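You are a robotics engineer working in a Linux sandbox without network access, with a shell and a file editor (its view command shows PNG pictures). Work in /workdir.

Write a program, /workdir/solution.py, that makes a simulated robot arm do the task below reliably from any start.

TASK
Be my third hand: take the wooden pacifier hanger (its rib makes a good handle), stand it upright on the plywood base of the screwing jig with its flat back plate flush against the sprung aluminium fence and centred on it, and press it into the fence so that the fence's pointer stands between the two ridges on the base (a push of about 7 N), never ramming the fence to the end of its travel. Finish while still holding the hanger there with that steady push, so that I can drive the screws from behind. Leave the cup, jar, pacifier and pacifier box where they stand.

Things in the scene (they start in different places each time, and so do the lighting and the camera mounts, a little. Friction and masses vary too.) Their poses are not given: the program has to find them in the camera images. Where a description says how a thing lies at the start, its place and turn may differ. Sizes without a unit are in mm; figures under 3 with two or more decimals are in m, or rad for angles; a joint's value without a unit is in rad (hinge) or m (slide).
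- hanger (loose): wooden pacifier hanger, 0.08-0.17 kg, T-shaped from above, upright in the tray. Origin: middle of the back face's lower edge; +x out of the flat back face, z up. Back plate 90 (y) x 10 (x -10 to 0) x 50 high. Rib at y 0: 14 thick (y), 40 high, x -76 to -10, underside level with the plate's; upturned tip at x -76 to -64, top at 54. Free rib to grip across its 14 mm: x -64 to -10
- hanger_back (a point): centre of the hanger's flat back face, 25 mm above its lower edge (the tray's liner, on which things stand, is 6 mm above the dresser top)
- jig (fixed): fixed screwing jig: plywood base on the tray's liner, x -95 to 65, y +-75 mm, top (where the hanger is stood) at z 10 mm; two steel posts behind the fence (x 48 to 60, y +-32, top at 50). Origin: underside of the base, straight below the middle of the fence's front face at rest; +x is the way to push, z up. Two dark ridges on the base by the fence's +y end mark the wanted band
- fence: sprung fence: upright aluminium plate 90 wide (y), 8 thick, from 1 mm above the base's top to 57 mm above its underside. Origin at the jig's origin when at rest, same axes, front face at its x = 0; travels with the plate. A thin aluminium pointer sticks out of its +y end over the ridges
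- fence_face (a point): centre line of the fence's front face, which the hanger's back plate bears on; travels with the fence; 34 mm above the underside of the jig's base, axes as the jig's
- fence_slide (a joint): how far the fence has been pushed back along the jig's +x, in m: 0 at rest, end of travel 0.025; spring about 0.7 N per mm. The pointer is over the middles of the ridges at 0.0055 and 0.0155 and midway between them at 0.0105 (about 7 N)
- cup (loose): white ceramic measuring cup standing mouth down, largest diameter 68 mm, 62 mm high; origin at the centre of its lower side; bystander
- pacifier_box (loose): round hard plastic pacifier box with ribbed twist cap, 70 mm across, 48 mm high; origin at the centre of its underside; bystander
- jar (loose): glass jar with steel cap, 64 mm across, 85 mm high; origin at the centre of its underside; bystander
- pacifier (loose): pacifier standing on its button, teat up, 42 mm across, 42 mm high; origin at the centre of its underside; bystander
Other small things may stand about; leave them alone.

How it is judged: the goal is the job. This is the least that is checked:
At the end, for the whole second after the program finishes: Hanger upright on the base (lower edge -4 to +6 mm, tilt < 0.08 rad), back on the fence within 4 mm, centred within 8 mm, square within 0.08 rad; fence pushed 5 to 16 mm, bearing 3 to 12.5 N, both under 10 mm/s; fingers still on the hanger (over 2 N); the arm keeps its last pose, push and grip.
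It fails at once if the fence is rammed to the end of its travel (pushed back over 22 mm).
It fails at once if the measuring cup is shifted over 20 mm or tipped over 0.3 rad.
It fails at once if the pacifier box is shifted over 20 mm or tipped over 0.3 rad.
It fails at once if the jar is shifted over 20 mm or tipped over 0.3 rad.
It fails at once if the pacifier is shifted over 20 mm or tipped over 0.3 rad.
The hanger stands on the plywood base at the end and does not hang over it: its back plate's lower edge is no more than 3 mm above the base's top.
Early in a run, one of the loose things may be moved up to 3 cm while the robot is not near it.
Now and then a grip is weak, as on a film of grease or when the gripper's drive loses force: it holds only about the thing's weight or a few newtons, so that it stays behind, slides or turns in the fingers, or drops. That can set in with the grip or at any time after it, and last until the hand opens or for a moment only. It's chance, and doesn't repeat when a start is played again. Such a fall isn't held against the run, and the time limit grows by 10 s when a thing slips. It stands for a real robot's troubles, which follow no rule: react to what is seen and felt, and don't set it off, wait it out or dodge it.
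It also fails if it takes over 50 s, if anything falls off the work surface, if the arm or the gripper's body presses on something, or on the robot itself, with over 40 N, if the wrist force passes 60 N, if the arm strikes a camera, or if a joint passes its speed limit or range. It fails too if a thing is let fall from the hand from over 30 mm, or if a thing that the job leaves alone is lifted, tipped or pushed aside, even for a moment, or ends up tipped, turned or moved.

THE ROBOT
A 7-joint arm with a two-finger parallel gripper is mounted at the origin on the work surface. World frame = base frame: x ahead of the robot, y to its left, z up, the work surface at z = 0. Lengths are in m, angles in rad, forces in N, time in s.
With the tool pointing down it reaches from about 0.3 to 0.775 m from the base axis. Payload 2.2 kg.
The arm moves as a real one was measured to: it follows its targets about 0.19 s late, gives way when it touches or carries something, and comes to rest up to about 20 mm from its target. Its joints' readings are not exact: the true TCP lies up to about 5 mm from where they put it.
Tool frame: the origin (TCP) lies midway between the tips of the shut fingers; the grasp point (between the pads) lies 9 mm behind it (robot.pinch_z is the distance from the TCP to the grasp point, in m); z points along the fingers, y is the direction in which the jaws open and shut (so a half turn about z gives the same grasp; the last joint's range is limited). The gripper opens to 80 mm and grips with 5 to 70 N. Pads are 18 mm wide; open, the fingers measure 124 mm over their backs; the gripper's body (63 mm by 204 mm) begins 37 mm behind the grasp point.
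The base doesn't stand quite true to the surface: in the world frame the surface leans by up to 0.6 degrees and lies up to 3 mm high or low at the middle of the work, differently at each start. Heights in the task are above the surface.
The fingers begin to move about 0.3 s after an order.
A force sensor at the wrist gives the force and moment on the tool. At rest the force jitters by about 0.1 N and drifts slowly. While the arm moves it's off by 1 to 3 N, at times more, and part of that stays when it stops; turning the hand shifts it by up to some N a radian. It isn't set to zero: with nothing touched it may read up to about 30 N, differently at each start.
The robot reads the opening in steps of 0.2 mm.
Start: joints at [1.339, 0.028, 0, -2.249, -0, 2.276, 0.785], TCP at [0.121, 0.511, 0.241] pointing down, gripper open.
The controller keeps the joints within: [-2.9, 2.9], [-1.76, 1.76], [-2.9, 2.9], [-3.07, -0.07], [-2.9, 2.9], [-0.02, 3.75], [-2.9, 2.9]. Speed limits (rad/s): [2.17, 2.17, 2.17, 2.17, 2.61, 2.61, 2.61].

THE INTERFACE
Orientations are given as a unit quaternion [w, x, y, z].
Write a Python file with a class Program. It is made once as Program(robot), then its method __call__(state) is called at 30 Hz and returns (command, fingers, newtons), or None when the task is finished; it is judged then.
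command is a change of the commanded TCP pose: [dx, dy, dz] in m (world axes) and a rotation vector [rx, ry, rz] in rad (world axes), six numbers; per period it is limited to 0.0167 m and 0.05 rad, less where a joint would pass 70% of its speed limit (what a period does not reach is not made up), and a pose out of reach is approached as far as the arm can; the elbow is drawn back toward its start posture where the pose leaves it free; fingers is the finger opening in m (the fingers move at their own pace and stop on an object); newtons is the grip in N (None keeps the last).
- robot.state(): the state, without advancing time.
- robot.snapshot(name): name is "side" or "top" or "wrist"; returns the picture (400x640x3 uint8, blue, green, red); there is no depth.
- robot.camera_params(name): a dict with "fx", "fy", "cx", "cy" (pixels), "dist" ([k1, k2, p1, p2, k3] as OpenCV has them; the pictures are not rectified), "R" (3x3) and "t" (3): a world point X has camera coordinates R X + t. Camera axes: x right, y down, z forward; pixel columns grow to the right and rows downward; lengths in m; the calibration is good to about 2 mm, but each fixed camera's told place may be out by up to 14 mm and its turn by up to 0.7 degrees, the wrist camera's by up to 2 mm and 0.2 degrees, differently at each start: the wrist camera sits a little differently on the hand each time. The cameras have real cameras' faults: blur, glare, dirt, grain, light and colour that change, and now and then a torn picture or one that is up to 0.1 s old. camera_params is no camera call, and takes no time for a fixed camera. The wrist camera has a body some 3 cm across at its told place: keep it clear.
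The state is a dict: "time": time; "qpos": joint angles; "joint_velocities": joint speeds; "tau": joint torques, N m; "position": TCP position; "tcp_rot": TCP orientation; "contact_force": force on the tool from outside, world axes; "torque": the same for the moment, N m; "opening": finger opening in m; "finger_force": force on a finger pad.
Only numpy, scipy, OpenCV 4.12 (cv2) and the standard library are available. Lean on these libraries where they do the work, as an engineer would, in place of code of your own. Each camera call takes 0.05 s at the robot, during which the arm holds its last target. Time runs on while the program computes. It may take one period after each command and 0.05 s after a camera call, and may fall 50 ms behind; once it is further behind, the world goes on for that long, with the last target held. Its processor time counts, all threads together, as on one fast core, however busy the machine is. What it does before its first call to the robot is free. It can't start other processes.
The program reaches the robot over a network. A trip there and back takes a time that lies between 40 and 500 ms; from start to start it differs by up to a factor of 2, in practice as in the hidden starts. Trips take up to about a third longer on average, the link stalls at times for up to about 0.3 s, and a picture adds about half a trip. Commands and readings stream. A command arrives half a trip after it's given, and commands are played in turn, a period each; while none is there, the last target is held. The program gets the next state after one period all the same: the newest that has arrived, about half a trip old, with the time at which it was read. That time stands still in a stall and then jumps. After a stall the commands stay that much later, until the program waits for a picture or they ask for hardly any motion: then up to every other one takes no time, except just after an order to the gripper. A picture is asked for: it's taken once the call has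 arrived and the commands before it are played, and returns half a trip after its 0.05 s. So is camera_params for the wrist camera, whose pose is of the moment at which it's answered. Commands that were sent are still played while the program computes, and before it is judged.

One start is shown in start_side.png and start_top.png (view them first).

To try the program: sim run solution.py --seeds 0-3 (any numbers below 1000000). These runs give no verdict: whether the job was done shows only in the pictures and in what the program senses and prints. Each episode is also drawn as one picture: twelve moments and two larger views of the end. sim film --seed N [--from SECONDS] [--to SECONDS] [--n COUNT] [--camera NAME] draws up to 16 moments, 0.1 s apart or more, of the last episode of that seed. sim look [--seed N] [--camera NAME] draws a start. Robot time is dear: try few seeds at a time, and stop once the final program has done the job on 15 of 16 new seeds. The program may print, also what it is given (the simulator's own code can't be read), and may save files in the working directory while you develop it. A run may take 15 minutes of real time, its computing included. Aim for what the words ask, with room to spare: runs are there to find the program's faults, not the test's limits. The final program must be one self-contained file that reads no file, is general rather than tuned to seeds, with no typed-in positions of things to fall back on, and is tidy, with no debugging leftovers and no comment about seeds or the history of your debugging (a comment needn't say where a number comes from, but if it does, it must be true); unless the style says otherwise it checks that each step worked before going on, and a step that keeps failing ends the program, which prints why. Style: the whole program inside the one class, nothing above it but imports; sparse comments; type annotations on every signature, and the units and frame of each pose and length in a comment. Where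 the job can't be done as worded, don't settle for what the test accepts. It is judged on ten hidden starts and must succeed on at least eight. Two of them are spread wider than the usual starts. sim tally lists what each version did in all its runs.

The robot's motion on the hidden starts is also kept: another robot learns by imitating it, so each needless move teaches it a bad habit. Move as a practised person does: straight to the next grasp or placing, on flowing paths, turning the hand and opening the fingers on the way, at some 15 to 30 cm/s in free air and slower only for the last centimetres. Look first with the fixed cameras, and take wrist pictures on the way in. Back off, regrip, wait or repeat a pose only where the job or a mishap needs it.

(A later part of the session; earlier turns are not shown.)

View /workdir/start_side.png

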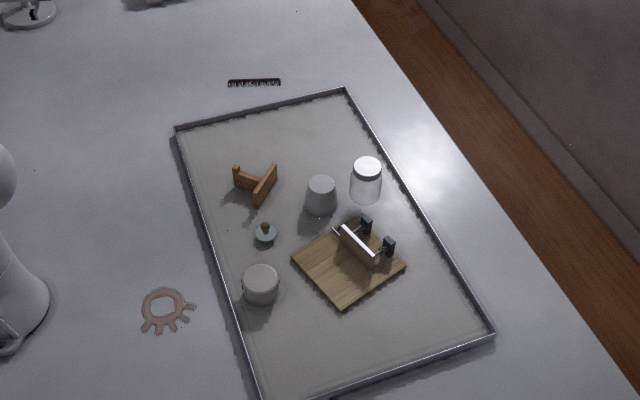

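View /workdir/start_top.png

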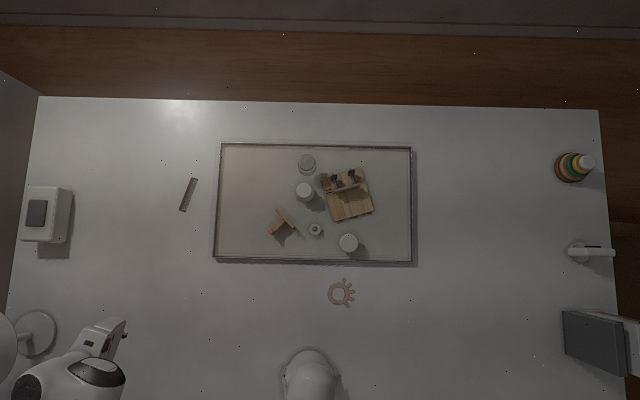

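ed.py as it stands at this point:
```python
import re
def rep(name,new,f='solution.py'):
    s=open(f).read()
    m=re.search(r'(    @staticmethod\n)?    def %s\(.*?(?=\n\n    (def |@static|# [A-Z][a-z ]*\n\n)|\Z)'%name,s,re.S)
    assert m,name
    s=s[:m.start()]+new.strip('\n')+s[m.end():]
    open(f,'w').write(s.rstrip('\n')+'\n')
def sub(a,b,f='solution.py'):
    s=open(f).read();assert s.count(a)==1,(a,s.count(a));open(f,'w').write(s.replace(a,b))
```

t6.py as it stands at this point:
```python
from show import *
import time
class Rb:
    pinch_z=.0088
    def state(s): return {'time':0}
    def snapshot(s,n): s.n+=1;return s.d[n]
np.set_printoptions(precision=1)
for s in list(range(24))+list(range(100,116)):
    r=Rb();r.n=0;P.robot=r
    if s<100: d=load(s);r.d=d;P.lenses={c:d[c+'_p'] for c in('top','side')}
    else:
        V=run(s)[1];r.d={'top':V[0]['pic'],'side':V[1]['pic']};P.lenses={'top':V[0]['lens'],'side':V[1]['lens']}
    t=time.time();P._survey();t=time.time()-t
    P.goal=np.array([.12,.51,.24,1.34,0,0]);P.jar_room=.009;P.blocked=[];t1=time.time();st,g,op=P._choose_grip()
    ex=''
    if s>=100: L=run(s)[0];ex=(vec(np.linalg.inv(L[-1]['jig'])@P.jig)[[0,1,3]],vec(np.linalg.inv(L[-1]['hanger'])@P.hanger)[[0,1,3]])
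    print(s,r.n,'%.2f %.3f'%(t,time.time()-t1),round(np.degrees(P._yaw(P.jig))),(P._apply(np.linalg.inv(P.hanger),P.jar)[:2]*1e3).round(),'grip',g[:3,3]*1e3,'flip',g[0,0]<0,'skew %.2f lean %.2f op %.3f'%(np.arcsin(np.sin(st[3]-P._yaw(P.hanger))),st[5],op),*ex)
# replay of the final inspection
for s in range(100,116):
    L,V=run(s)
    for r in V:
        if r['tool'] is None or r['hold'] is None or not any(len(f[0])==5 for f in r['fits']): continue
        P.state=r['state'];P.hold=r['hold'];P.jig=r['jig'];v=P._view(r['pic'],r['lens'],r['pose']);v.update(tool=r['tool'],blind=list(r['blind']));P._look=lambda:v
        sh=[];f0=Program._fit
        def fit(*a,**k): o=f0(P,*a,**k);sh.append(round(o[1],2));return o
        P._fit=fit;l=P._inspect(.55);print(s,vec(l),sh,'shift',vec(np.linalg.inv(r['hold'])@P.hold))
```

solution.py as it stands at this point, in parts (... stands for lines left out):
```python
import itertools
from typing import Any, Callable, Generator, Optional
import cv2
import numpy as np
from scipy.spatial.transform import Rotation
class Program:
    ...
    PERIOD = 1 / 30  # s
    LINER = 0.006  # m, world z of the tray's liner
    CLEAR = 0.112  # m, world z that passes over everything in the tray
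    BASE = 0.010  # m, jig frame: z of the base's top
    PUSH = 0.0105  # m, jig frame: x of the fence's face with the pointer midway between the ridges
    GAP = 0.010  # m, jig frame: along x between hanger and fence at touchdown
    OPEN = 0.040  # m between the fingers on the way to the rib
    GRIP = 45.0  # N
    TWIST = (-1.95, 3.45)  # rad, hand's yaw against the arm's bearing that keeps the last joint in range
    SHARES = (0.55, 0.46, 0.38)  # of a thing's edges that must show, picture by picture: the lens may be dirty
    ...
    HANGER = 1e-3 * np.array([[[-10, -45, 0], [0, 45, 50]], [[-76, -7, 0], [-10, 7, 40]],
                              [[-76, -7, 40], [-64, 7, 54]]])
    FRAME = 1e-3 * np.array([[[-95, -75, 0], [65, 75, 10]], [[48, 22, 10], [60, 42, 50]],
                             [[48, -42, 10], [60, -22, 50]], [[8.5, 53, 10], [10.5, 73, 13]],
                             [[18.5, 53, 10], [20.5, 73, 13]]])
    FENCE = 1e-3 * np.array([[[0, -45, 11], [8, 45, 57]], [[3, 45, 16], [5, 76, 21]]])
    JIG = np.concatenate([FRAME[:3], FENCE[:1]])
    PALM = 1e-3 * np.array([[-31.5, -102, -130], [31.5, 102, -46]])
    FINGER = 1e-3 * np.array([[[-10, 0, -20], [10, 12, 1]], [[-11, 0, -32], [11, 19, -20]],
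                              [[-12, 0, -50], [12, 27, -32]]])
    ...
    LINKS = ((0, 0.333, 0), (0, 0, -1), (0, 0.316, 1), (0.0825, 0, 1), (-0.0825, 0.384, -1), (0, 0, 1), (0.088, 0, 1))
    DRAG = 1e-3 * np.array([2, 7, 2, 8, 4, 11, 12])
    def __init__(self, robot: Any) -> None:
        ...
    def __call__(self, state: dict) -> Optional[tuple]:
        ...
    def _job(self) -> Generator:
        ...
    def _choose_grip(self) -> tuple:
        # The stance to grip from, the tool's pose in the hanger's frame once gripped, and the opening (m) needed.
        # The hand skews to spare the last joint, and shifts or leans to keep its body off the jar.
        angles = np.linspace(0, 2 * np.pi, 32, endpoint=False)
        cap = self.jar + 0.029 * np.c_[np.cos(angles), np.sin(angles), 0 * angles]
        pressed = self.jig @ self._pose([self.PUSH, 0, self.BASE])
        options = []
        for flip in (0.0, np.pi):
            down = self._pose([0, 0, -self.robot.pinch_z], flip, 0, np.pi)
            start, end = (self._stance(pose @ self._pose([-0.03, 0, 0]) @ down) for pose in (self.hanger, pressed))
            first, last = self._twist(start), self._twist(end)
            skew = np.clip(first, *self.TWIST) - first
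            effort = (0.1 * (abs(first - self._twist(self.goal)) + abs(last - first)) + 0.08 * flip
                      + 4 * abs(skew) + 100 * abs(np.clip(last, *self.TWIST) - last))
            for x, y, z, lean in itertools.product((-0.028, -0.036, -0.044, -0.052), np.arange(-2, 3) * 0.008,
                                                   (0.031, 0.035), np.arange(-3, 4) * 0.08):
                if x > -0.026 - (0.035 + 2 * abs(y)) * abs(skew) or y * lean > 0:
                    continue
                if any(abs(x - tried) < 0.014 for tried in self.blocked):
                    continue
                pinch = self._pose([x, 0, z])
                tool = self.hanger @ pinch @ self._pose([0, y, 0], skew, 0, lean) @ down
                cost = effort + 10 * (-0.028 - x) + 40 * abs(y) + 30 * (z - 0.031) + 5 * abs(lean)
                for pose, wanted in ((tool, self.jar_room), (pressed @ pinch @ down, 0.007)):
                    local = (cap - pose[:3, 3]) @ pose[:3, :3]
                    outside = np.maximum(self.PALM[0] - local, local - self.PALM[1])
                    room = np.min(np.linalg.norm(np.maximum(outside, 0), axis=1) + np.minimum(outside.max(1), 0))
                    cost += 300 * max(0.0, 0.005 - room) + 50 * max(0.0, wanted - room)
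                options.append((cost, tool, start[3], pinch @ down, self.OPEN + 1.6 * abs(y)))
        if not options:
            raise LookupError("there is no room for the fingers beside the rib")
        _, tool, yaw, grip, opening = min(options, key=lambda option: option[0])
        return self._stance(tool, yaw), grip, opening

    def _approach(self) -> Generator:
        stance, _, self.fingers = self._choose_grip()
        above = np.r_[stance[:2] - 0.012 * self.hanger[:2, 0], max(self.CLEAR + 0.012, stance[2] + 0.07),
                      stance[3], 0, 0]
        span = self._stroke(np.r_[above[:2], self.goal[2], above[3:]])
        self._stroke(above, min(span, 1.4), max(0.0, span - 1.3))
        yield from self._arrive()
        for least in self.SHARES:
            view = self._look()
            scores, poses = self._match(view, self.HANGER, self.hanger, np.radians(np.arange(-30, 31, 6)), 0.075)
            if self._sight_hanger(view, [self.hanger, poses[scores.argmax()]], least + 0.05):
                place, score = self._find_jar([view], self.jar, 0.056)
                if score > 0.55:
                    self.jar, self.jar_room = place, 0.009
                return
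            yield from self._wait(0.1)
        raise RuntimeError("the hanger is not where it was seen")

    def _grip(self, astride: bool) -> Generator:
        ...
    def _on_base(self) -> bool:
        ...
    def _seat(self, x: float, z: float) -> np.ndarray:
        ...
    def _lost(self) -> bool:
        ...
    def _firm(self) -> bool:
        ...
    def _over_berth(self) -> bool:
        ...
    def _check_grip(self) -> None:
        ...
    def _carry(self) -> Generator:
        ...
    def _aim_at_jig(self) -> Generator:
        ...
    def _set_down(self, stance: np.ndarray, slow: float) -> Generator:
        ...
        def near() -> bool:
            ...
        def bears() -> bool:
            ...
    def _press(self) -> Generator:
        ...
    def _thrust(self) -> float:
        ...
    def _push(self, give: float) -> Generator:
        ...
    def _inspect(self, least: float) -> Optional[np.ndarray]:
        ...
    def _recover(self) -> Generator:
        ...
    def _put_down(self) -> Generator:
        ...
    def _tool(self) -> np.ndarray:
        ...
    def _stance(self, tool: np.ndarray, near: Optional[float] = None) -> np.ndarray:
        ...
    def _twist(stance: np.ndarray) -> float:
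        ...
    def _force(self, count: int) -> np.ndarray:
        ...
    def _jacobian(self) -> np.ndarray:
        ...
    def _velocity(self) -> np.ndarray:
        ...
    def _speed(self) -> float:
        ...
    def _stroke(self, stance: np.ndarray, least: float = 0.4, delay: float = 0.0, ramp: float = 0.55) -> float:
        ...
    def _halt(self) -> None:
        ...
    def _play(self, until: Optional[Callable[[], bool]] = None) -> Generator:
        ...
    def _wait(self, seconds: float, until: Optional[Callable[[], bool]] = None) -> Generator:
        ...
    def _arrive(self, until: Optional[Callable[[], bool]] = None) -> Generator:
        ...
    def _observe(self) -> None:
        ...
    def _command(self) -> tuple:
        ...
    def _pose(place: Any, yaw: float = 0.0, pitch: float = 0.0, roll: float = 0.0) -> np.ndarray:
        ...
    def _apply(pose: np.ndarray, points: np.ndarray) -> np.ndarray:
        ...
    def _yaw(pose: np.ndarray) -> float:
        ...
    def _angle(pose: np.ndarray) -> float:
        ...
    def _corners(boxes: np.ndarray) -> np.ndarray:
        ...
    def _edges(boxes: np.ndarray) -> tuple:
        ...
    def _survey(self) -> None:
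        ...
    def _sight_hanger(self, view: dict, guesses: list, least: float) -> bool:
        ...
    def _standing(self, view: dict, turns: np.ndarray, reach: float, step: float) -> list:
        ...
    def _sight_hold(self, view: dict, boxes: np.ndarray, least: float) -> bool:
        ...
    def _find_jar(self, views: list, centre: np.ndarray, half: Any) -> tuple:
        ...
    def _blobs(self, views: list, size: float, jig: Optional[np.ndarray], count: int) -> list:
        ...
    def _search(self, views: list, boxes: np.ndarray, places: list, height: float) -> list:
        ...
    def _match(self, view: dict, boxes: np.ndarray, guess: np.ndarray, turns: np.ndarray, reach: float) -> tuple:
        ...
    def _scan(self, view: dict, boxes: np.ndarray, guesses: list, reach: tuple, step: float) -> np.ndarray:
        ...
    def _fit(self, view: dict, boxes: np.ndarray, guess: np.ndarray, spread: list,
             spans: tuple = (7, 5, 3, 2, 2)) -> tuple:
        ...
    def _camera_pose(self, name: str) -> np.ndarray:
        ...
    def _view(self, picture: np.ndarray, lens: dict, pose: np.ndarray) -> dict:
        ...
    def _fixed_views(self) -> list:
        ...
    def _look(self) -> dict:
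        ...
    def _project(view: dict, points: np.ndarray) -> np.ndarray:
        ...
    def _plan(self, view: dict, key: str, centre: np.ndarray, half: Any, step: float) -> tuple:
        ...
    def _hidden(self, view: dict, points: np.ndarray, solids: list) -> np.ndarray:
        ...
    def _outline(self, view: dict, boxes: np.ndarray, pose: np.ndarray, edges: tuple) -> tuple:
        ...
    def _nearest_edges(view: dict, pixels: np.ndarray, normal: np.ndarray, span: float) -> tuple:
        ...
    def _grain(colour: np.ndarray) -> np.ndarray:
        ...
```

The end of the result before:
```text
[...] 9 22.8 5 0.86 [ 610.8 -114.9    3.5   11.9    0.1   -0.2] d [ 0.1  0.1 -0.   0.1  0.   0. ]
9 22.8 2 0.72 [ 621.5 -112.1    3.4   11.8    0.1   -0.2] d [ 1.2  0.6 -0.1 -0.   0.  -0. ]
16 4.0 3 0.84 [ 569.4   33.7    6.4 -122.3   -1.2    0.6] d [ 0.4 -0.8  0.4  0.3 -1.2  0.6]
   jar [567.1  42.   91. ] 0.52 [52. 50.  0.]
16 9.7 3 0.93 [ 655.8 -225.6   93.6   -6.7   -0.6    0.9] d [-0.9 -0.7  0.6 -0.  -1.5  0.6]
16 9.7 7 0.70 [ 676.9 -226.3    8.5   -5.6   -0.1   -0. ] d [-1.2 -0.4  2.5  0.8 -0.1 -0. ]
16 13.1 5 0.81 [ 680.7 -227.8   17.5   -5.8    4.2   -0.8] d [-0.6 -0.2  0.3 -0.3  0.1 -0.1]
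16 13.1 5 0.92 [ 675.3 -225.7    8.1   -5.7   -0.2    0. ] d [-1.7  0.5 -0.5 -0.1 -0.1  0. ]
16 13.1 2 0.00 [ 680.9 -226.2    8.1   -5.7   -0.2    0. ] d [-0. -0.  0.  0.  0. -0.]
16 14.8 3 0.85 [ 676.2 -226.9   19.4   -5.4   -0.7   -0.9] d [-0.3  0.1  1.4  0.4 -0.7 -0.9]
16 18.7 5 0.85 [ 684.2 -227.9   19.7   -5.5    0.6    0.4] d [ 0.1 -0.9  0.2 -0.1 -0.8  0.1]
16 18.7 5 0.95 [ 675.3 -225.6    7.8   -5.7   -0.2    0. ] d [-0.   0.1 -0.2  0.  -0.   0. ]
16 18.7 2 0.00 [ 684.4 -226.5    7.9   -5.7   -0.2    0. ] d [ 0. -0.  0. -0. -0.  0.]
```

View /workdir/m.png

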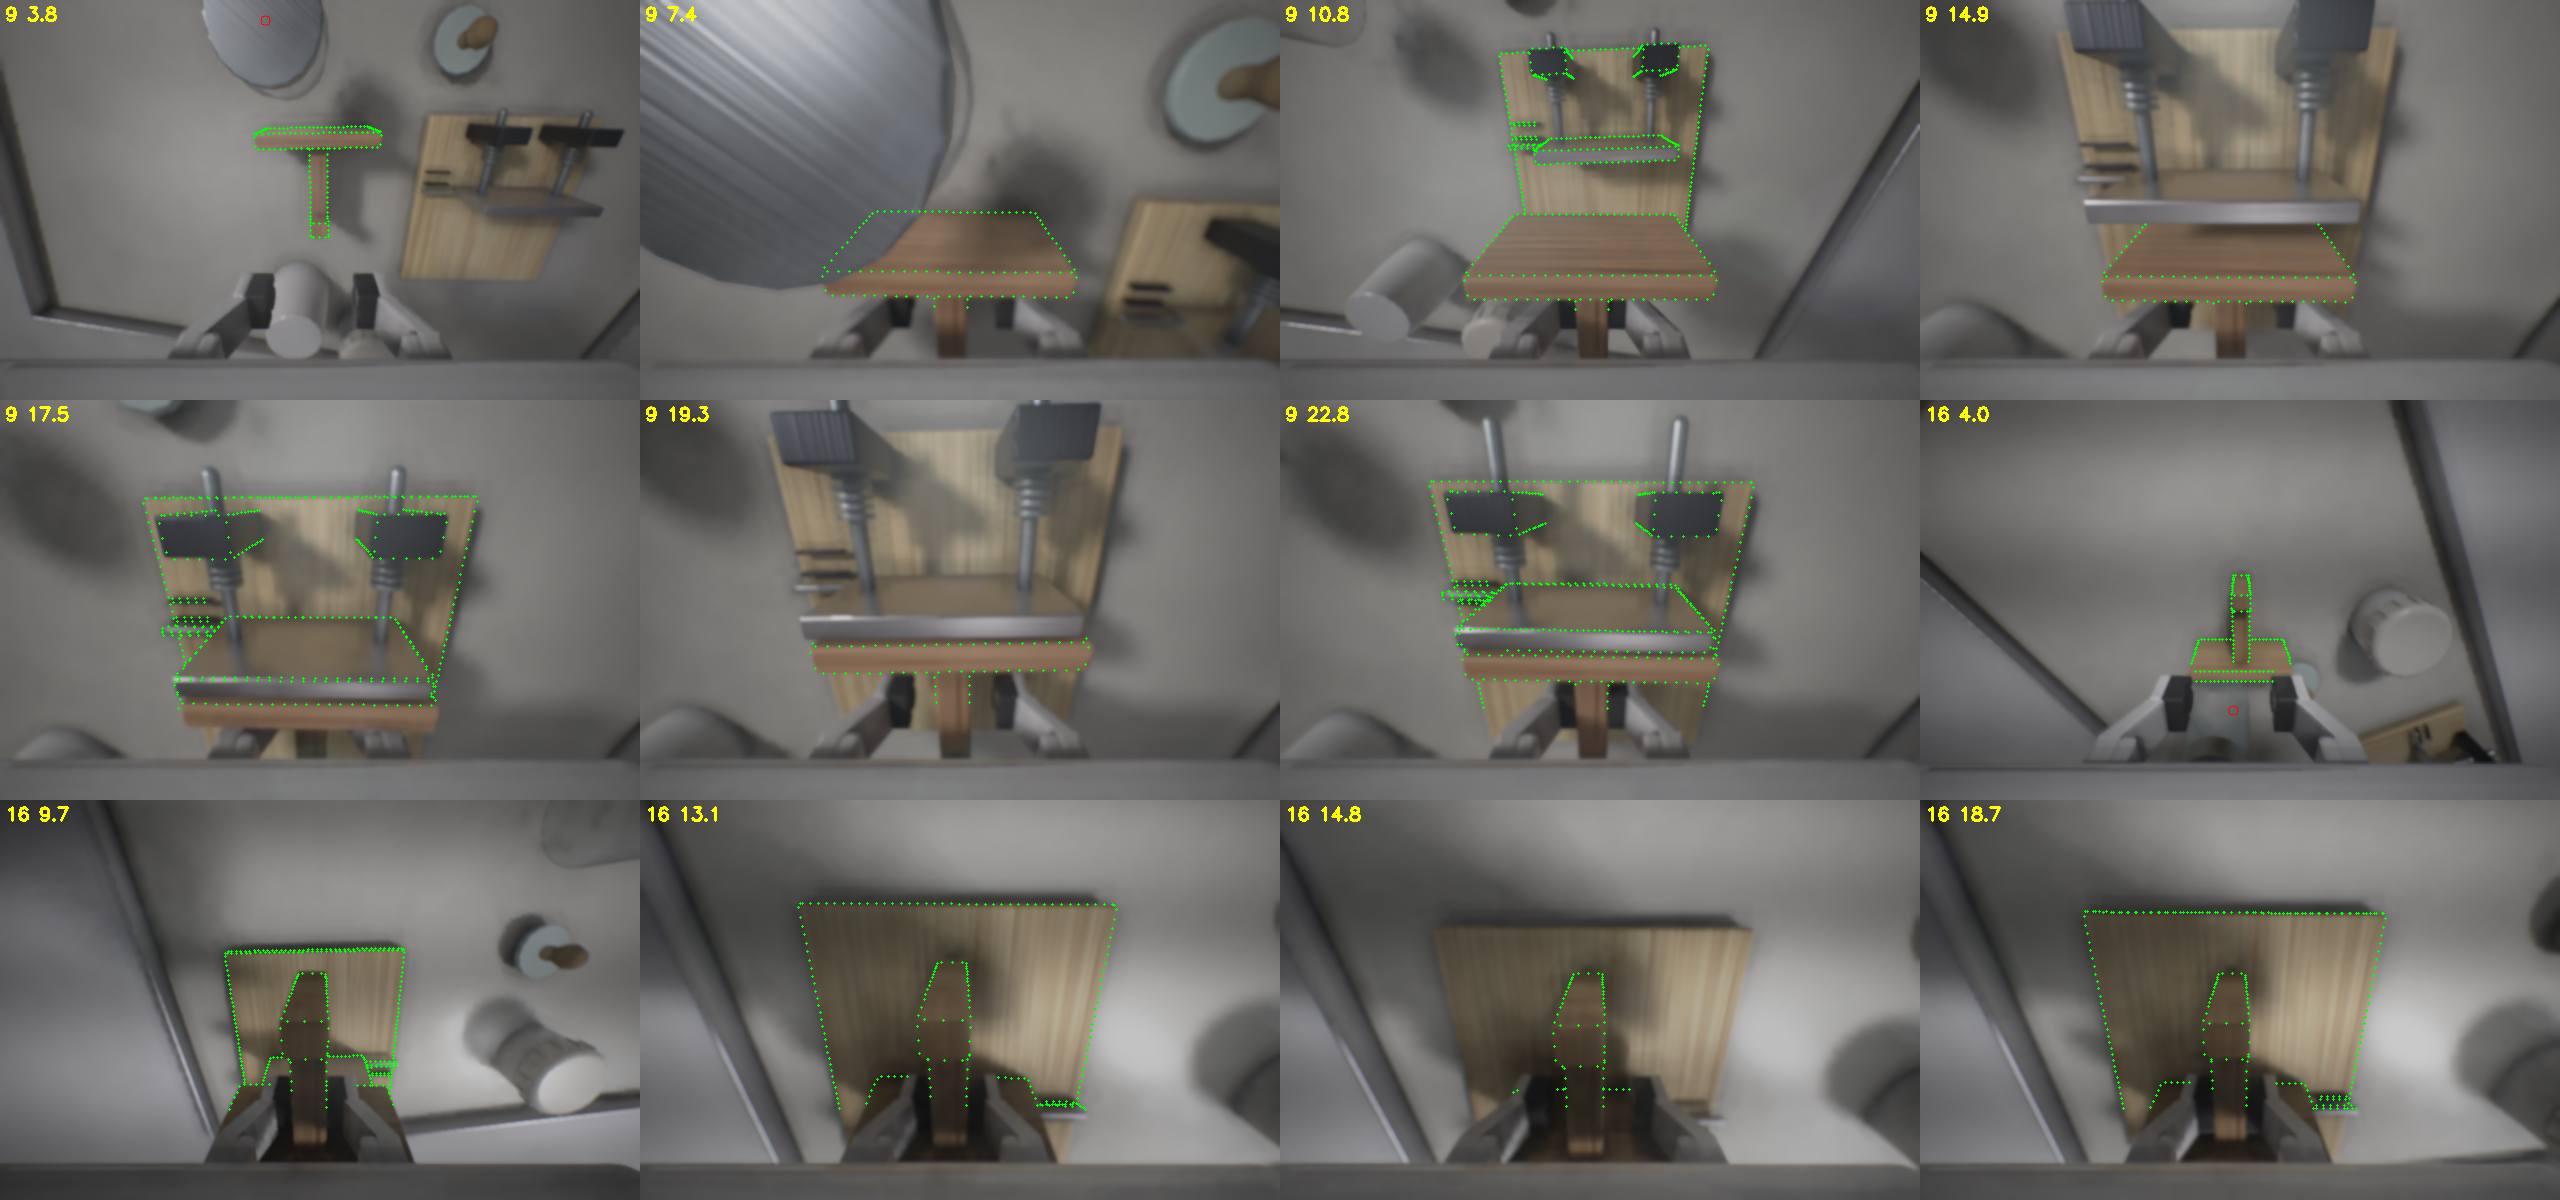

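```bash
cd /workdir; python3 - <<'E'
from ed import *
sub('''                    local = (cap - pose[:3, 3]) @ pose[:3, :3]
                    outside = np.maximum(self.PALM[0] - local, local - self.PALM[1])
                    room = np.min(np.linalg.norm(np.maximum(outside, 0), axis=1) + np.minimum(outside.max(1), 0))
''','''                    room = self._room(pose, cap)
''')
sub('''    def _approach(self)''','''    def _room(self, tool: np.ndarray, points: np.ndarray) -> float:
        # m from the nearest of the points (m, world) to the hand's body or the wrist camera's; negative inside
        local = (points - tool[:3, 3]) @ tool[:3, :3]
        outside = np.maximum(self.PALM[0] - local, local - self.PALM[1])
        palm = np.linalg.norm(np.maximum(outside, 0), axis=1) + np.minimum(outside.max(1), 0)
        return float(min(palm.min(), np.linalg.norm(local - self.mount[:3, 3], axis=1).min() - 0.024))

    def _approach(self)''')
sub("cap = self.jar + 0.029 * np.c_[np.cos(angles), np.sin(angles), 0 * angles]","cap = self.jar + np.vstack([r * np.c_[np.cos(angles), np.sin(angles), 0 * angles] for r in (0.029, 0.012)])")
sub("angles = np.linspace(0, 2 * np.pi, 32, endpoint=False)","angles = np.linspace(0, 2 * np.pi, 24, endpoint=False)")
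sub('''                if score > 0.55:''','''                if score > (0.65 if self._hidden(view, self.jar[None], view["blind"])[0] else 0.55):''')
E
sed -i 's/P.blocked=\[\];/P.blocked=[];P.mount=P._pose([.079,.0033,-.0916]);/' t6.py; python3 t6.py | head -40 | grep -v 'grip \[-28.    0.   22.2\] flip False skew -\?0.00 lean -\?0.00 op 0.040' | cut -c1-130; awk 'length>120' solution.py; sed -n 1,385p solution.py
```

```text
2 2 0.34 0.023 -17 [ -75. -121.] grip [-28.    0.   22.2] flip True skew 0.00 lean 0.00 op 0.066
9 2 0.33 0.026 11 [71. 29.] grip [-28.    0.   26.2] flip False skew -0.00 lean -0.00 op 0.040
13 2 0.35 0.027 -10 [  24. -109.] grip [-44.    0.   22.2] flip False skew -0.00 lean 0.00 op 0.040
14 2 0.36 0.019 15 [ 90. 112.] grip [-44.    0.   22.2] flip False skew -0.36 lean -0.00 op 0.040
16 2 0.36 0.020 -6 [ 81. -22.] grip [-28.    0.   22.2] flip True skew -0.00 lean 0.00 op 0.040
21 2 0.35 0.018 -17 [ -62. -154.] grip [-28.    0.   22.2] flip True skew 0.00 lean -0.00 op 0.040
106 2 0.38 0.028 -2 [ 170. -138.] grip [-28.    0.   22.2] flip True skew 0.00 lean 0.00 op 0.040 [-4.  -2.8 -1. ] [ 10.7 -24.8   
107 2 0.37 0.037 9 [ 137. -188.] grip [-28.    0.   22.2] flip True skew -0.00 lean -0.00 op 0.040 [-11.8  -3.9  -0.9] [ -0.  -25.
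112 2 0.35 0.036 -19 [ -23. -159.] grip [-28.    0.   22.2] flip True skew 0.00 lean -0.00 op 0.040 [-2.4  4.8 -0.8] [-2.5  7.5 -1
114 2 0.36 0.034 8 [133.  79.] grip [-36.    0.   22.2] flip False skew -0.08 lean 0.00 op 0.040 [-2.2  0.2 -1. ] [ 9.6 -6.  -0.9]
import itertools
from typing import Any, Callable, Generator, Optional

import cv2
import numpy as np
from scipy.spatial.transform import Rotation


class Program:
    """Stands the hanger on the jig and holds it pressed into the sprung fence.

    Lengths are in m and angles in rad, in the world frame, unless a comment says otherwise.
    A pose is a 4x4 matrix. A stance is the TCP's [x, y, z, yaw, pitch, roll], level when pointing down.
    """

    PERIOD = 1 / 30  # s
    LINER = 0.006  # m, world z of the tray's liner
    CLEAR = 0.112  # m, world z that passes over everything in the tray
    BASE = 0.010  # m, jig frame: z of the base's top
    PUSH = 0.0105  # m, jig frame: x of the fence's face with the pointer midway between the ridges
    GAP = 0.010  # m, jig frame: along x between hanger and fence at touchdown
    OPEN = 0.040  # m between the fingers on the way to the rib
    GRIP = 45.0  # N
    TWIST = (-1.95, 3.45)  # rad, hand's yaw against the arm's bearing that keeps the last joint in range
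    SHARES = (0.55, 0.46, 0.38)  # of a thing's edges that must show, picture by picture: the lens may be dirty
    # Boxes [low corner, high corner], m: hanger frame, jig frame (fence at rest), tool frame
    HANGER = 1e-3 * np.array([[[-10, -45, 0], [0, 45, 50]], [[-76, -7, 0], [-10, 7, 40]],
                              [[-76, -7, 40], [-64, 7, 54]]])
    FRAME = 1e-3 * np.array([[[-95, -75, 0], [65, 75, 10]], [[48, 22, 10], [60, 42, 50]],
                             [[48, -42, 10], [60, -22, 50]], [[8.5, 53, 10], [10.5, 73, 13]],
                             [[18.5, 53, 10], [20.5, 73, 13]]])
    FENCE = 1e-3 * np.array([[[0, -45, 11], [8, 45, 57]], [[3, 45, 16], [5, 76, 21]]])
    JIG = np.concatenate([FRAME[:3], FENCE[:1]])
    PALM = 1e-3 * np.array([[-31.5, -102, -130], [31.5, 102, -46]])
    FINGER = 1e-3 * np.array([[[-10, 0, -20], [10, 12, 1]], [[-11, 0, -32], [11, 19, -20]],
                              [[-12, 0, -50], [12, 27, -32]]])
    # Per joint: offset (m), length (m) and twist (quarter turns) of its link, and its lag from friction (rad)
    LINKS = ((0, 0.333, 0), (0, 0, -1), (0, 0.316, 1), (0.0825, 0, 1), (-0.0825, 0.384, -1), (0, 0, 1), (0.088, 0, 1))
    DRAG = 1e-3 * np.array([2, 7, 2, 8, 4, 11, 12])

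    def __init__(self, robot: Any) -> None:
        cv2.setNumThreads(1)
        self.robot = robot
        self.state = robot.state()
        self.lenses = {name: robot.camera_params(name) for name in ("top", "side", "wrist")}
        self.mount = np.linalg.inv(self._tool()) @ self._camera_pose("wrist")  # wrist camera's pose, tool frame
        self.goal = self._stance(self._tool())  # stance at which the strokes under way end
        self.aim = self.goal.copy()  # stance wanted now
        self.drive = self.goal.copy()  # the same, less the error
        self.sent = self.goal.copy()  # the same, with a lead against friction
        self.lagged = self.goal.copy()  # stance that a late but exact arm would have now
        self.error = np.zeros(6)  # stance by which sag and load put the real arm off that
        self.unloaded = np.zeros(6)  # the error when the hanger was last gripped or set down
        self.follow = np.ones(6)  # the axes along which the error is tracked
        self.heading = np.zeros(7)  # the way each joint last turned, -1 to 1
        self.history = [(self.state["time"], self.drive)]  # (s, stance)
        self.seen = self.state["time"]  # s
        self.trip = 0.06  # s, over the network and back
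        self.strokes: list = []
        self.forces = [np.array(self.state["contact_force"])]  # N, world axes
        self.rest = self.forces[0]  # N, world axes: the reading with nothing touched
        self.fingers = 0.08  # m
        self.hold: Optional[np.ndarray] = None  # hanger's pose in the tool frame while it is gripped
        self.weak = False  # the finger force has sagged since the hold was last seen
        self.fallen = False  # the hanger may have come down beside other things
        self.blocked: list = []  # m, hanger frame: x of the grips on the way to which the hand met something
        self.berth: Optional[np.ndarray] = None  # stance at which the hanger last stood, while the hand is over it
        self.jig, self.hanger = np.eye(4), np.eye(4)  # poses
        self.jig_sighted = False
        self.jar = np.zeros(3)  # m, world: middle of its cap
        self.jar_room = 0.015  # m to be kept between it and the hand
        self.steps = self._job()

    def __call__(self, state: dict) -> Optional[tuple]:
        self.state = state
        return next(self.steps, None)

    # The job

    def _job(self) -> Generator:
        self._survey()
        trouble = None
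        for _ in range(6):
            try:
                astride = trouble is not None and (yield from self._recover())
                if not astride:
                    yield from self._approach()
                yield from self._grip(astride)
                yield from self._carry()
                yield from self._press()
                return
            except RuntimeError as error:
                trouble = error
                print(f"{self.state['time']:.1f} s: {error}")
            except LookupError as error:  # trying again would not help
                trouble = error
                break
        print(f"Giving up: {trouble}")

    def _choose_grip(self) -> tuple:
        # The stance to grip from, the tool's pose in the hanger's frame once gripped, and the opening (m) needed.
        # The hand skews to spare the last joint, and shifts or leans to keep its body off the jar.
        angles = np.linspace(0, 2 * np.pi, 24, endpoint=False)
        cap = self.jar + np.vstack([r * np.c_[np.cos(angles), np.sin(angles), 0 * angles] for r in (0.029, 0.012)])
        pressed = self.jig @ self._pose([self.PUSH, 0, self.BASE])
        options = []
        for flip in (0.0, np.pi):
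            down = self._pose([0, 0, -self.robot.pinch_z], flip, 0, np.pi)
            start, end = (self._stance(pose @ self._pose([-0.03, 0, 0]) @ down) for pose in (self.hanger, pressed))
            first, last = self._twist(start), self._twist(end)
            skew = np.clip(first, *self.TWIST) - first
            effort = (0.1 * (abs(first - self._twist(self.goal)) + abs(last - first)) + 0.08 * flip
                      + 4 * abs(skew) + 100 * abs(np.clip(last, *self.TWIST) - last))
            for x, y, z, lean in itertools.product((-0.028, -0.036, -0.044, -0.052), np.arange(-2, 3) * 0.008,
                                                   (0.031, 0.035), np.arange(-3, 4) * 0.08):
                if x > -0.026 - (0.035 + 2 * abs(y)) * abs(skew) or y * lean > 0:
                    continue
                if any(abs(x - tried) < 0.014 for tried in self.blocked):
                    continue
                pinch = self._pose([x, 0, z])
                tool = self.hanger @ pinch @ self._pose([0, y, 0], skew, 0, lean) @ down
                cost = effort + 10 * (-0.028 - x) + 40 * abs(y) + 30 * (z - 0.031) + 5 * abs(lean)
                for pose, wanted in ((tool, self.jar_room), (pressed @ pinch @ down, 0.007)):
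                    room = self._room(pose, cap)
                    cost += 300 * max(0.0, 0.005 - room) + 50 * max(0.0, wanted - room)
                options.append((cost, tool, start[3], pinch @ down, self.OPEN + 1.6 * abs(y)))
        if not options:
            raise LookupError("there is no room for the fingers beside the rib")
        _, tool, yaw, grip, opening = min(options, key=lambda option: option[0])
        return self._stance(tool, yaw), grip, opening

    def _room(self, tool: np.ndarray, points: np.ndarray) -> float:
        # m from the nearest of the points (m, world) to the hand's body or the wrist camera's; negative inside
        local = (points - tool[:3, 3]) @ tool[:3, :3]
        outside = np.maximum(self.PALM[0] - local, local - self.PALM[1])
        palm = np.linalg.norm(np.maximum(outside, 0), axis=1) + np.minimum(outside.max(1), 0)
        return float(min(palm.min(), np.linalg.norm(local - self.mount[:3, 3], axis=1).min() - 0.024))

    def _approach(self) -> Generator:
        stance, _, self.fingers = self._choose_grip()
        above = np.r_[stance[:2] - 0.012 * self.hanger[:2, 0], max(self.CLEAR + 0.012, stance[2] + 0.07),
                      stance[3], 0, 0]
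        span = self._stroke(np.r_[above[:2], self.goal[2], above[3:]])
        self._stroke(above, min(span, 1.4), max(0.0, span - 1.3))
        yield from self._arrive()
        for least in self.SHARES:
            view = self._look()
            scores, poses = self._match(view, self.HANGER, self.hanger, np.radians(np.arange(-30, 31, 6)), 0.075)
            if self._sight_hanger(view, [self.hanger, poses[scores.argmax()]], least + 0.05):
                place, score = self._find_jar([view], self.jar, 0.056)
                if score > (0.65 if self._hidden(view, self.jar[None], view["blind"])[0] else 0.55):
                    self.jar, self.jar_room = place, 0.009
                return
            yield from self._wait(0.1)
        raise RuntimeError("the hanger is not where it was seen")

    def _grip(self, astride: bool) -> Generator:
        stance, grip, self.fingers = self._choose_grip()
        self.rest = self._force(6)
        wary = self.fallen and not astride and not self._on_base()
        if astride:
            self._stroke(stance)
        else:  # come in from the rib's free end, so that the fingers pass well clear of the plate
            near = stance + np.r_[self.hanger[:3, :3] @ ([-0.003, 0, 0.05] if wary else [-0.012, 0, 0.014]), 0, 0, 0]
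            delay = self._stroke(np.r_[near[:2], self.goal[2], near[3:]], 0.5) - 0.45
            self._stroke(near, 0.9, delay)
            self._stroke(stance, 2.2 if wary else 0.7, delay + 0.55, 0.35)
        yield from self._play(lambda: np.linalg.norm(self._force(2) - self.rest) > (3.5 if wary else 8.0))
        if self.strokes:
            self.blocked.append(grip[0, 3])
            raise RuntimeError("the hand met something on its way to the rib")
        self.fingers, self.berth, self.unloaded = 0.0, stance, self.error.copy()
        yield from self._wait(1.4 + self.trip, lambda: self._firm() and self.state["opening"] < 0.016)
        if not 0.011 < self.state["opening"] < 0.019:
            raise RuntimeError("the fingers did not shut on the rib")
        grip[[0, 2], 3] += ((self.state["position"] - stance[:3]) @ self.hanger[:3, :3])[[0, 2]]
        self.hold, self.weak, self.blocked = np.linalg.inv(grip), False, []

    def _on_base(self) -> bool:
        # Whether the hanger stands before the fence, roughly facing it
        local = np.linalg.inv(self.jig) @ self.hanger
        x, y, z = local[:3, 3]
        return self.jig_sighted and -0.04 < x < 0.003 and abs(y) < 0.03 and z < 0.015 and self._angle(local) < 0.3

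    def _seat(self, x: float, z: float) -> np.ndarray:
        # The stance that holds the hanger square and centred at x, z above the base (m, jig frame)
        return self._stance(self.jig @ self._pose([x, 0, self.BASE + z]) @ np.linalg.inv(self.hold))

    def _lost(self) -> bool:
        return self.state["opening"] < 0.009

    def _firm(self) -> bool:
        return self.state["finger_force"] > 0.75 * self.GRIP

    def _over_berth(self) -> bool:
        return self.berth is not None and bool(np.linalg.norm((self.aim - self.berth)[:2]) < 0.03)

    def _check_grip(self) -> None:
        if self._lost():
            raise RuntimeError("the hanger slipped out of the fingers")
        if self.weak:
            raise RuntimeError("the grip went weak")

    def _carry(self) -> Generator:
        if self._on_base():
            local = np.linalg.inv(self.jig) @ self.hanger
            if abs(local[1, 3]) < 0.004 and self._angle(local) < 0.04:
                return
            self._stroke(self._seat(-self.GAP - 0.005, 0.014), 0.7)
            yield from self._arrive(self._lost)
        else:
            above = self._seat(-self.GAP - 0.005, self.CLEAR - self.LINER - self.BASE)
            self._stroke(np.r_[self.goal[:2], max(above[2], self.goal[2] + 0.02), self.goal[3:]], 0.9)
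            span = self._stroke(above, 0.8, 0.6)
            self._stroke(above - [0, 0, 0.02, 0, 0, 0], 0.5, 0.2 + span)
            yield from self._arrive(lambda: self._lost() or self.weak and self._over_berth())
            if self._lost() or self.strokes:
                self._check_grip()
            self.berth = None
            yield from self._aim_at_jig()
            grip = np.linalg.inv(self.hold)
            if grip[2, 3] + self.robot.pinch_z > 0.041 or abs(grip[2, 0]) > 0.12:
                raise RuntimeError("the hanger has slid or turned in the fingers")
        self._check_grip()
        if not (yield from self._set_down(self._seat(-self.GAP, 0.0), 0.012)):
            self._check_grip()
            raise RuntimeError("the hanger did not come to bear on the base")

    def _aim_at_jig(self) -> Generator:
        for least in self.SHARES:
            view = self._look()
            held = self._sight_hold(view, self.HANGER, least)
            view["blind"].append((view["tool"] @ self.hold, self.HANGER))
            boxes = np.concatenate([self.FRAME, self.FENCE])
            guess = self._scan(view, boxes, [self.jig], (0.046, 0.046, 0), 0.002)
            pose, share = self._fit(view, boxes, guess, [0.01, 0.01, 0.005, 0.01, 0.01, 0.1])
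            if share > least - 0.05:
                self.jig, self.jig_sighted = pose, True
                if held:
                    return
            self._check_grip()
            yield from self._wait(0.05)
        raise RuntimeError("the hanger has shifted in the fingers" if self.jig_sighted else "the jig is not in sight")

    def _set_down(self, stance: np.ndarray, slow: float) -> Generator:
        # Lowers the hanger to stance, the last slow (m) of the way gently; returns whether it came to bear
        self.rest = self._force(6)

        def near() -> bool:
            return self.state["position"][2] < stance[2] + slow - 0.004

        def bears() -> bool:
            return self._force(2)[2] - self.rest[2] > (3.0 if near() else 8.0)

        low = np.r_[stance[:2], min(self.goal[2], stance[2] + slow), stance[3:]]
        delay = self._stroke(np.r_[low[:2], self.goal[2], low[3:]], 0.5) - 0.4
        delay += self._stroke(low, 0.3 + 8 * (self.goal[2] - low[2]), delay) - 0.25
        self._stroke(stance - [0, 0, 0.025, 0, 0, 0], (low[2] - stance[2] + 0.025) / 0.02, delay, 0.2)
        yield from self._play(lambda: self._lost() or bears() or self.state["position"][2] < stance[2] - 0.005)
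        self._halt()
        if bears() and not near():
            self.jig_sighted = False
            self._stroke(self.goal + [0, 0, 0.05, 0, 0, 0])
            yield from self._arrive()
            raise RuntimeError("the hanger met something above the base")
        overrun = max(0.0, self.lagged[2] - self.drive[2])  # m that the commands are ahead of the arm
        self.goal[2] += overrun
        self.drive[2] += overrun
        self.berth = np.r_[self.goal[:2], self.state["position"][2], self.goal[3:]]
        self.unloaded = self.error.copy()
        return not self._lost() and bears()

    def _press(self) -> Generator:
        give = 0.011  # m by which the arm yields to the spring
        for least in self.SHARES + self.SHARES[-1:]:
            yield from self._push(give)
            give, before = 0.0, self.hold
            local = self._inspect(least)
            yield from self._wait(0.1)
            self._check_grip()
            if local is None:
                continue
            shift = np.linalg.inv(before) @ self.hold
            if np.linalg.norm(shift[:3, 3]) > 0.005 or self._angle(shift) > 0.1:
                raise RuntimeError("the hanger slid in the fingers under the push")
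            if abs(local[1, 3]) > 0.005 or self._angle(local) > 0.06:
                raise RuntimeError("the hanger does not sit square and centred on the fence")
            if local[2, 3] > self.BASE + 0.0028:  # still in the air: the force reading has drifted
                self.rest = self.rest + [0, 0, 1.5]
                self.error[2] += 0.002
            elif abs(local[0, 3] - self.PUSH) < 0.0022 and self._thrust() > 4.0:
                print(f"Holding: fence pushed back {1e3 * local[0, 3]:.1f} mm, {1e3 * local[1, 3]:.1f} mm off centre")
                return
        raise RuntimeError("the push could not be confirmed")

    def _thrust(self) -> float:
        # N along the jig's x
        return float((self.rest - self._force(3)) @ self.jig[:3, 0])

    def _push(self, give: float) -> Generator:
        # Slides the hanger to its place with a light downward load; give (m) is added as the spring takes up
        target, along = self._seat(self.PUSH, 0.0), self.jig[:3, 0]
        way = np.sign((target[:3] - self.state["position"]) @ along)
        floor = self.state["position"][2] - 0.006
        self.follow[:] = [1, 1, 0, 0, 0, 0]
        span = self._stroke(np.r_[target[:2], self.goal[2:]], 1.0 if give else 0.4)
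        for time in np.arange(0.0, 3.0, self.PERIOD):
            if 0.5 < time < 1.1:
                self.error[:2] -= along[:2] * give * self.PERIOD / 0.6
            self.error[2] += np.clip(3.5 - (self._force(3) - self.rest)[2], -4, 2) * 0.0025 * self.PERIOD
            short = (target[:3] - self.state["position"] - (0.2 + self.trip) * self._velocity()[:3]) @ along
            if time > span:
                self.error[:2] -= along[:2] * np.clip(3 * short, -0.01, 0.01) * self.PERIOD
            if self.state["position"][2] < floor:
                raise RuntimeError("the fingers slid down the rib")
            if self.weak or way > 0 and self._thrust() > 14.0 or time > span and way * short < 0.0006:
                break
            yield self._command()
        self._halt()
        self.follow[:] = 0
        self._check_grip()
        yield from self._wait(0.15)
        yield from self._wait(0.6, lambda: self._speed() < 0.006)

    def _inspect(self, least: float) -> Optional[np.ndarray]:
        # The pressed hanger's pose in the jig's frame, if the wrist camera makes it out
        view = self._look()
        hand, held = view["blind"][0], view["tool"] @ self.hold
        aside = (np.linalg.inv(self.jig) @ held)[1, 3]
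        boxes = np.concatenate([self.HANGER, self.FENCE - [0, aside, self.BASE]])
        if not self._sight_hold(view, boxes, least):
            return None
        held = view["tool"] @ self.hold
        view["blind"] = [hand, (held, boxes)]
        pose, share = self._fit(view, self.FRAME, self.jig, [0.001, 0.001, 0.0005, 0.003, 0.003, 0.005], (8, 5, 3, 3))
        if share > least:
            self.jig = pose
        local = np.linalg.inv(self.jig) @ held
        view["blind"] = [hand, (held, self.HANGER)]
        fence, share = self._fit(view, self.FENCE, self.jig @ self._pose([local[0, 3], 0, 0]),
                                 [0.005, 0.001, 0.0003, 0.002, 0.002, 0.005], (8, 5, 3, 3))
        if share > 0.65:  # where the fence itself shows, it tells its travel best
            local[0, 3] = (np.linalg.inv(self.jig) @ fence)[0, 3]
            self.hold = np.linalg.inv(view["tool"]) @ self.jig @ local
        return local

    def _recover(self) -> Generator:
        # Puts the hanger down if it is held and finds it anew; returns whether the open fingers are astride the rib
        self._halt()
        self.follow[:] = 1
        stood = self.hanger
        if self.hold is not None:
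            if not self._lost():
                yield from self._put_down()
            held = self._tool() @ self.hold
            self.hanger = self._pose([*held[:2, 3], stood[2, 3]], self._yaw(held))
        low = self._over_berth() and self.state["position"][2] < self.berth[2] + 0.012 and not self._lost()
        self.hold, self.fingers = None, self.OPEN
        if low:
            yield from self._wait(1.2 + self.trip, lambda: self.state["opening"] > self.OPEN - 0.005)
            view = self._look()
            if self._sight_hanger(view, self._standing(view, np.radians([-8, -4, 0, 4, 8]), 0.018, 0.0015), 0.6):
                change = self._choose_grip()[0] - self.goal
                if np.linalg.norm(change[:3]) < 0.03 and np.linalg.norm(change[3:]) < 0.3:
                    return True
        self.fallen = self.fallen or np.linalg.norm((self.hanger - stood)[:2, 3]) > 0.02
        self.berth = None
        for height in (0.15, 0.27, 0.27):  # m, world z of the TCP
            self._stroke(np.r_[self.goal[:2], max(height, self.goal[2]), self.goal[3], 0, 0])
            yield from self._arrive()
            view = self._look()
            places = [self._apply(self.hanger, np.array([-0.04, 0, 0]))] + self._blobs([view], 0.07, self.jig, 2)
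            guesses = [self._search([view], self.HANGER, [place], z)[0] for place in places for z in (0.0, 0.055)]
            if np.linalg.norm((self.jig - self.hanger)[:2, 3]) < 0.2:
                guesses += self._standing(view, np.radians(np.arange(-48, 49, 8)), 0.06, 0.003)
            if self._sight_hanger(view, guesses, 0.6):
                return False
        raise LookupError("the hanger is not to be seen standing upright")

    def _put_down(self) -> Generator:
        if self.berth is None:
            yield from self._set_down(self._seat(-0.02, 0.0), 0.035)
        # Going back to the berth also backs off the fence; the error that a load caused fades on the way
        self.goal, self.error = self.goal - self.error + self.unloaded, self.unloaded.copy()
        self._stroke(self.berth, 0.3 + 15 * np.linalg.norm((self.goal - self.berth)[:3]))
```

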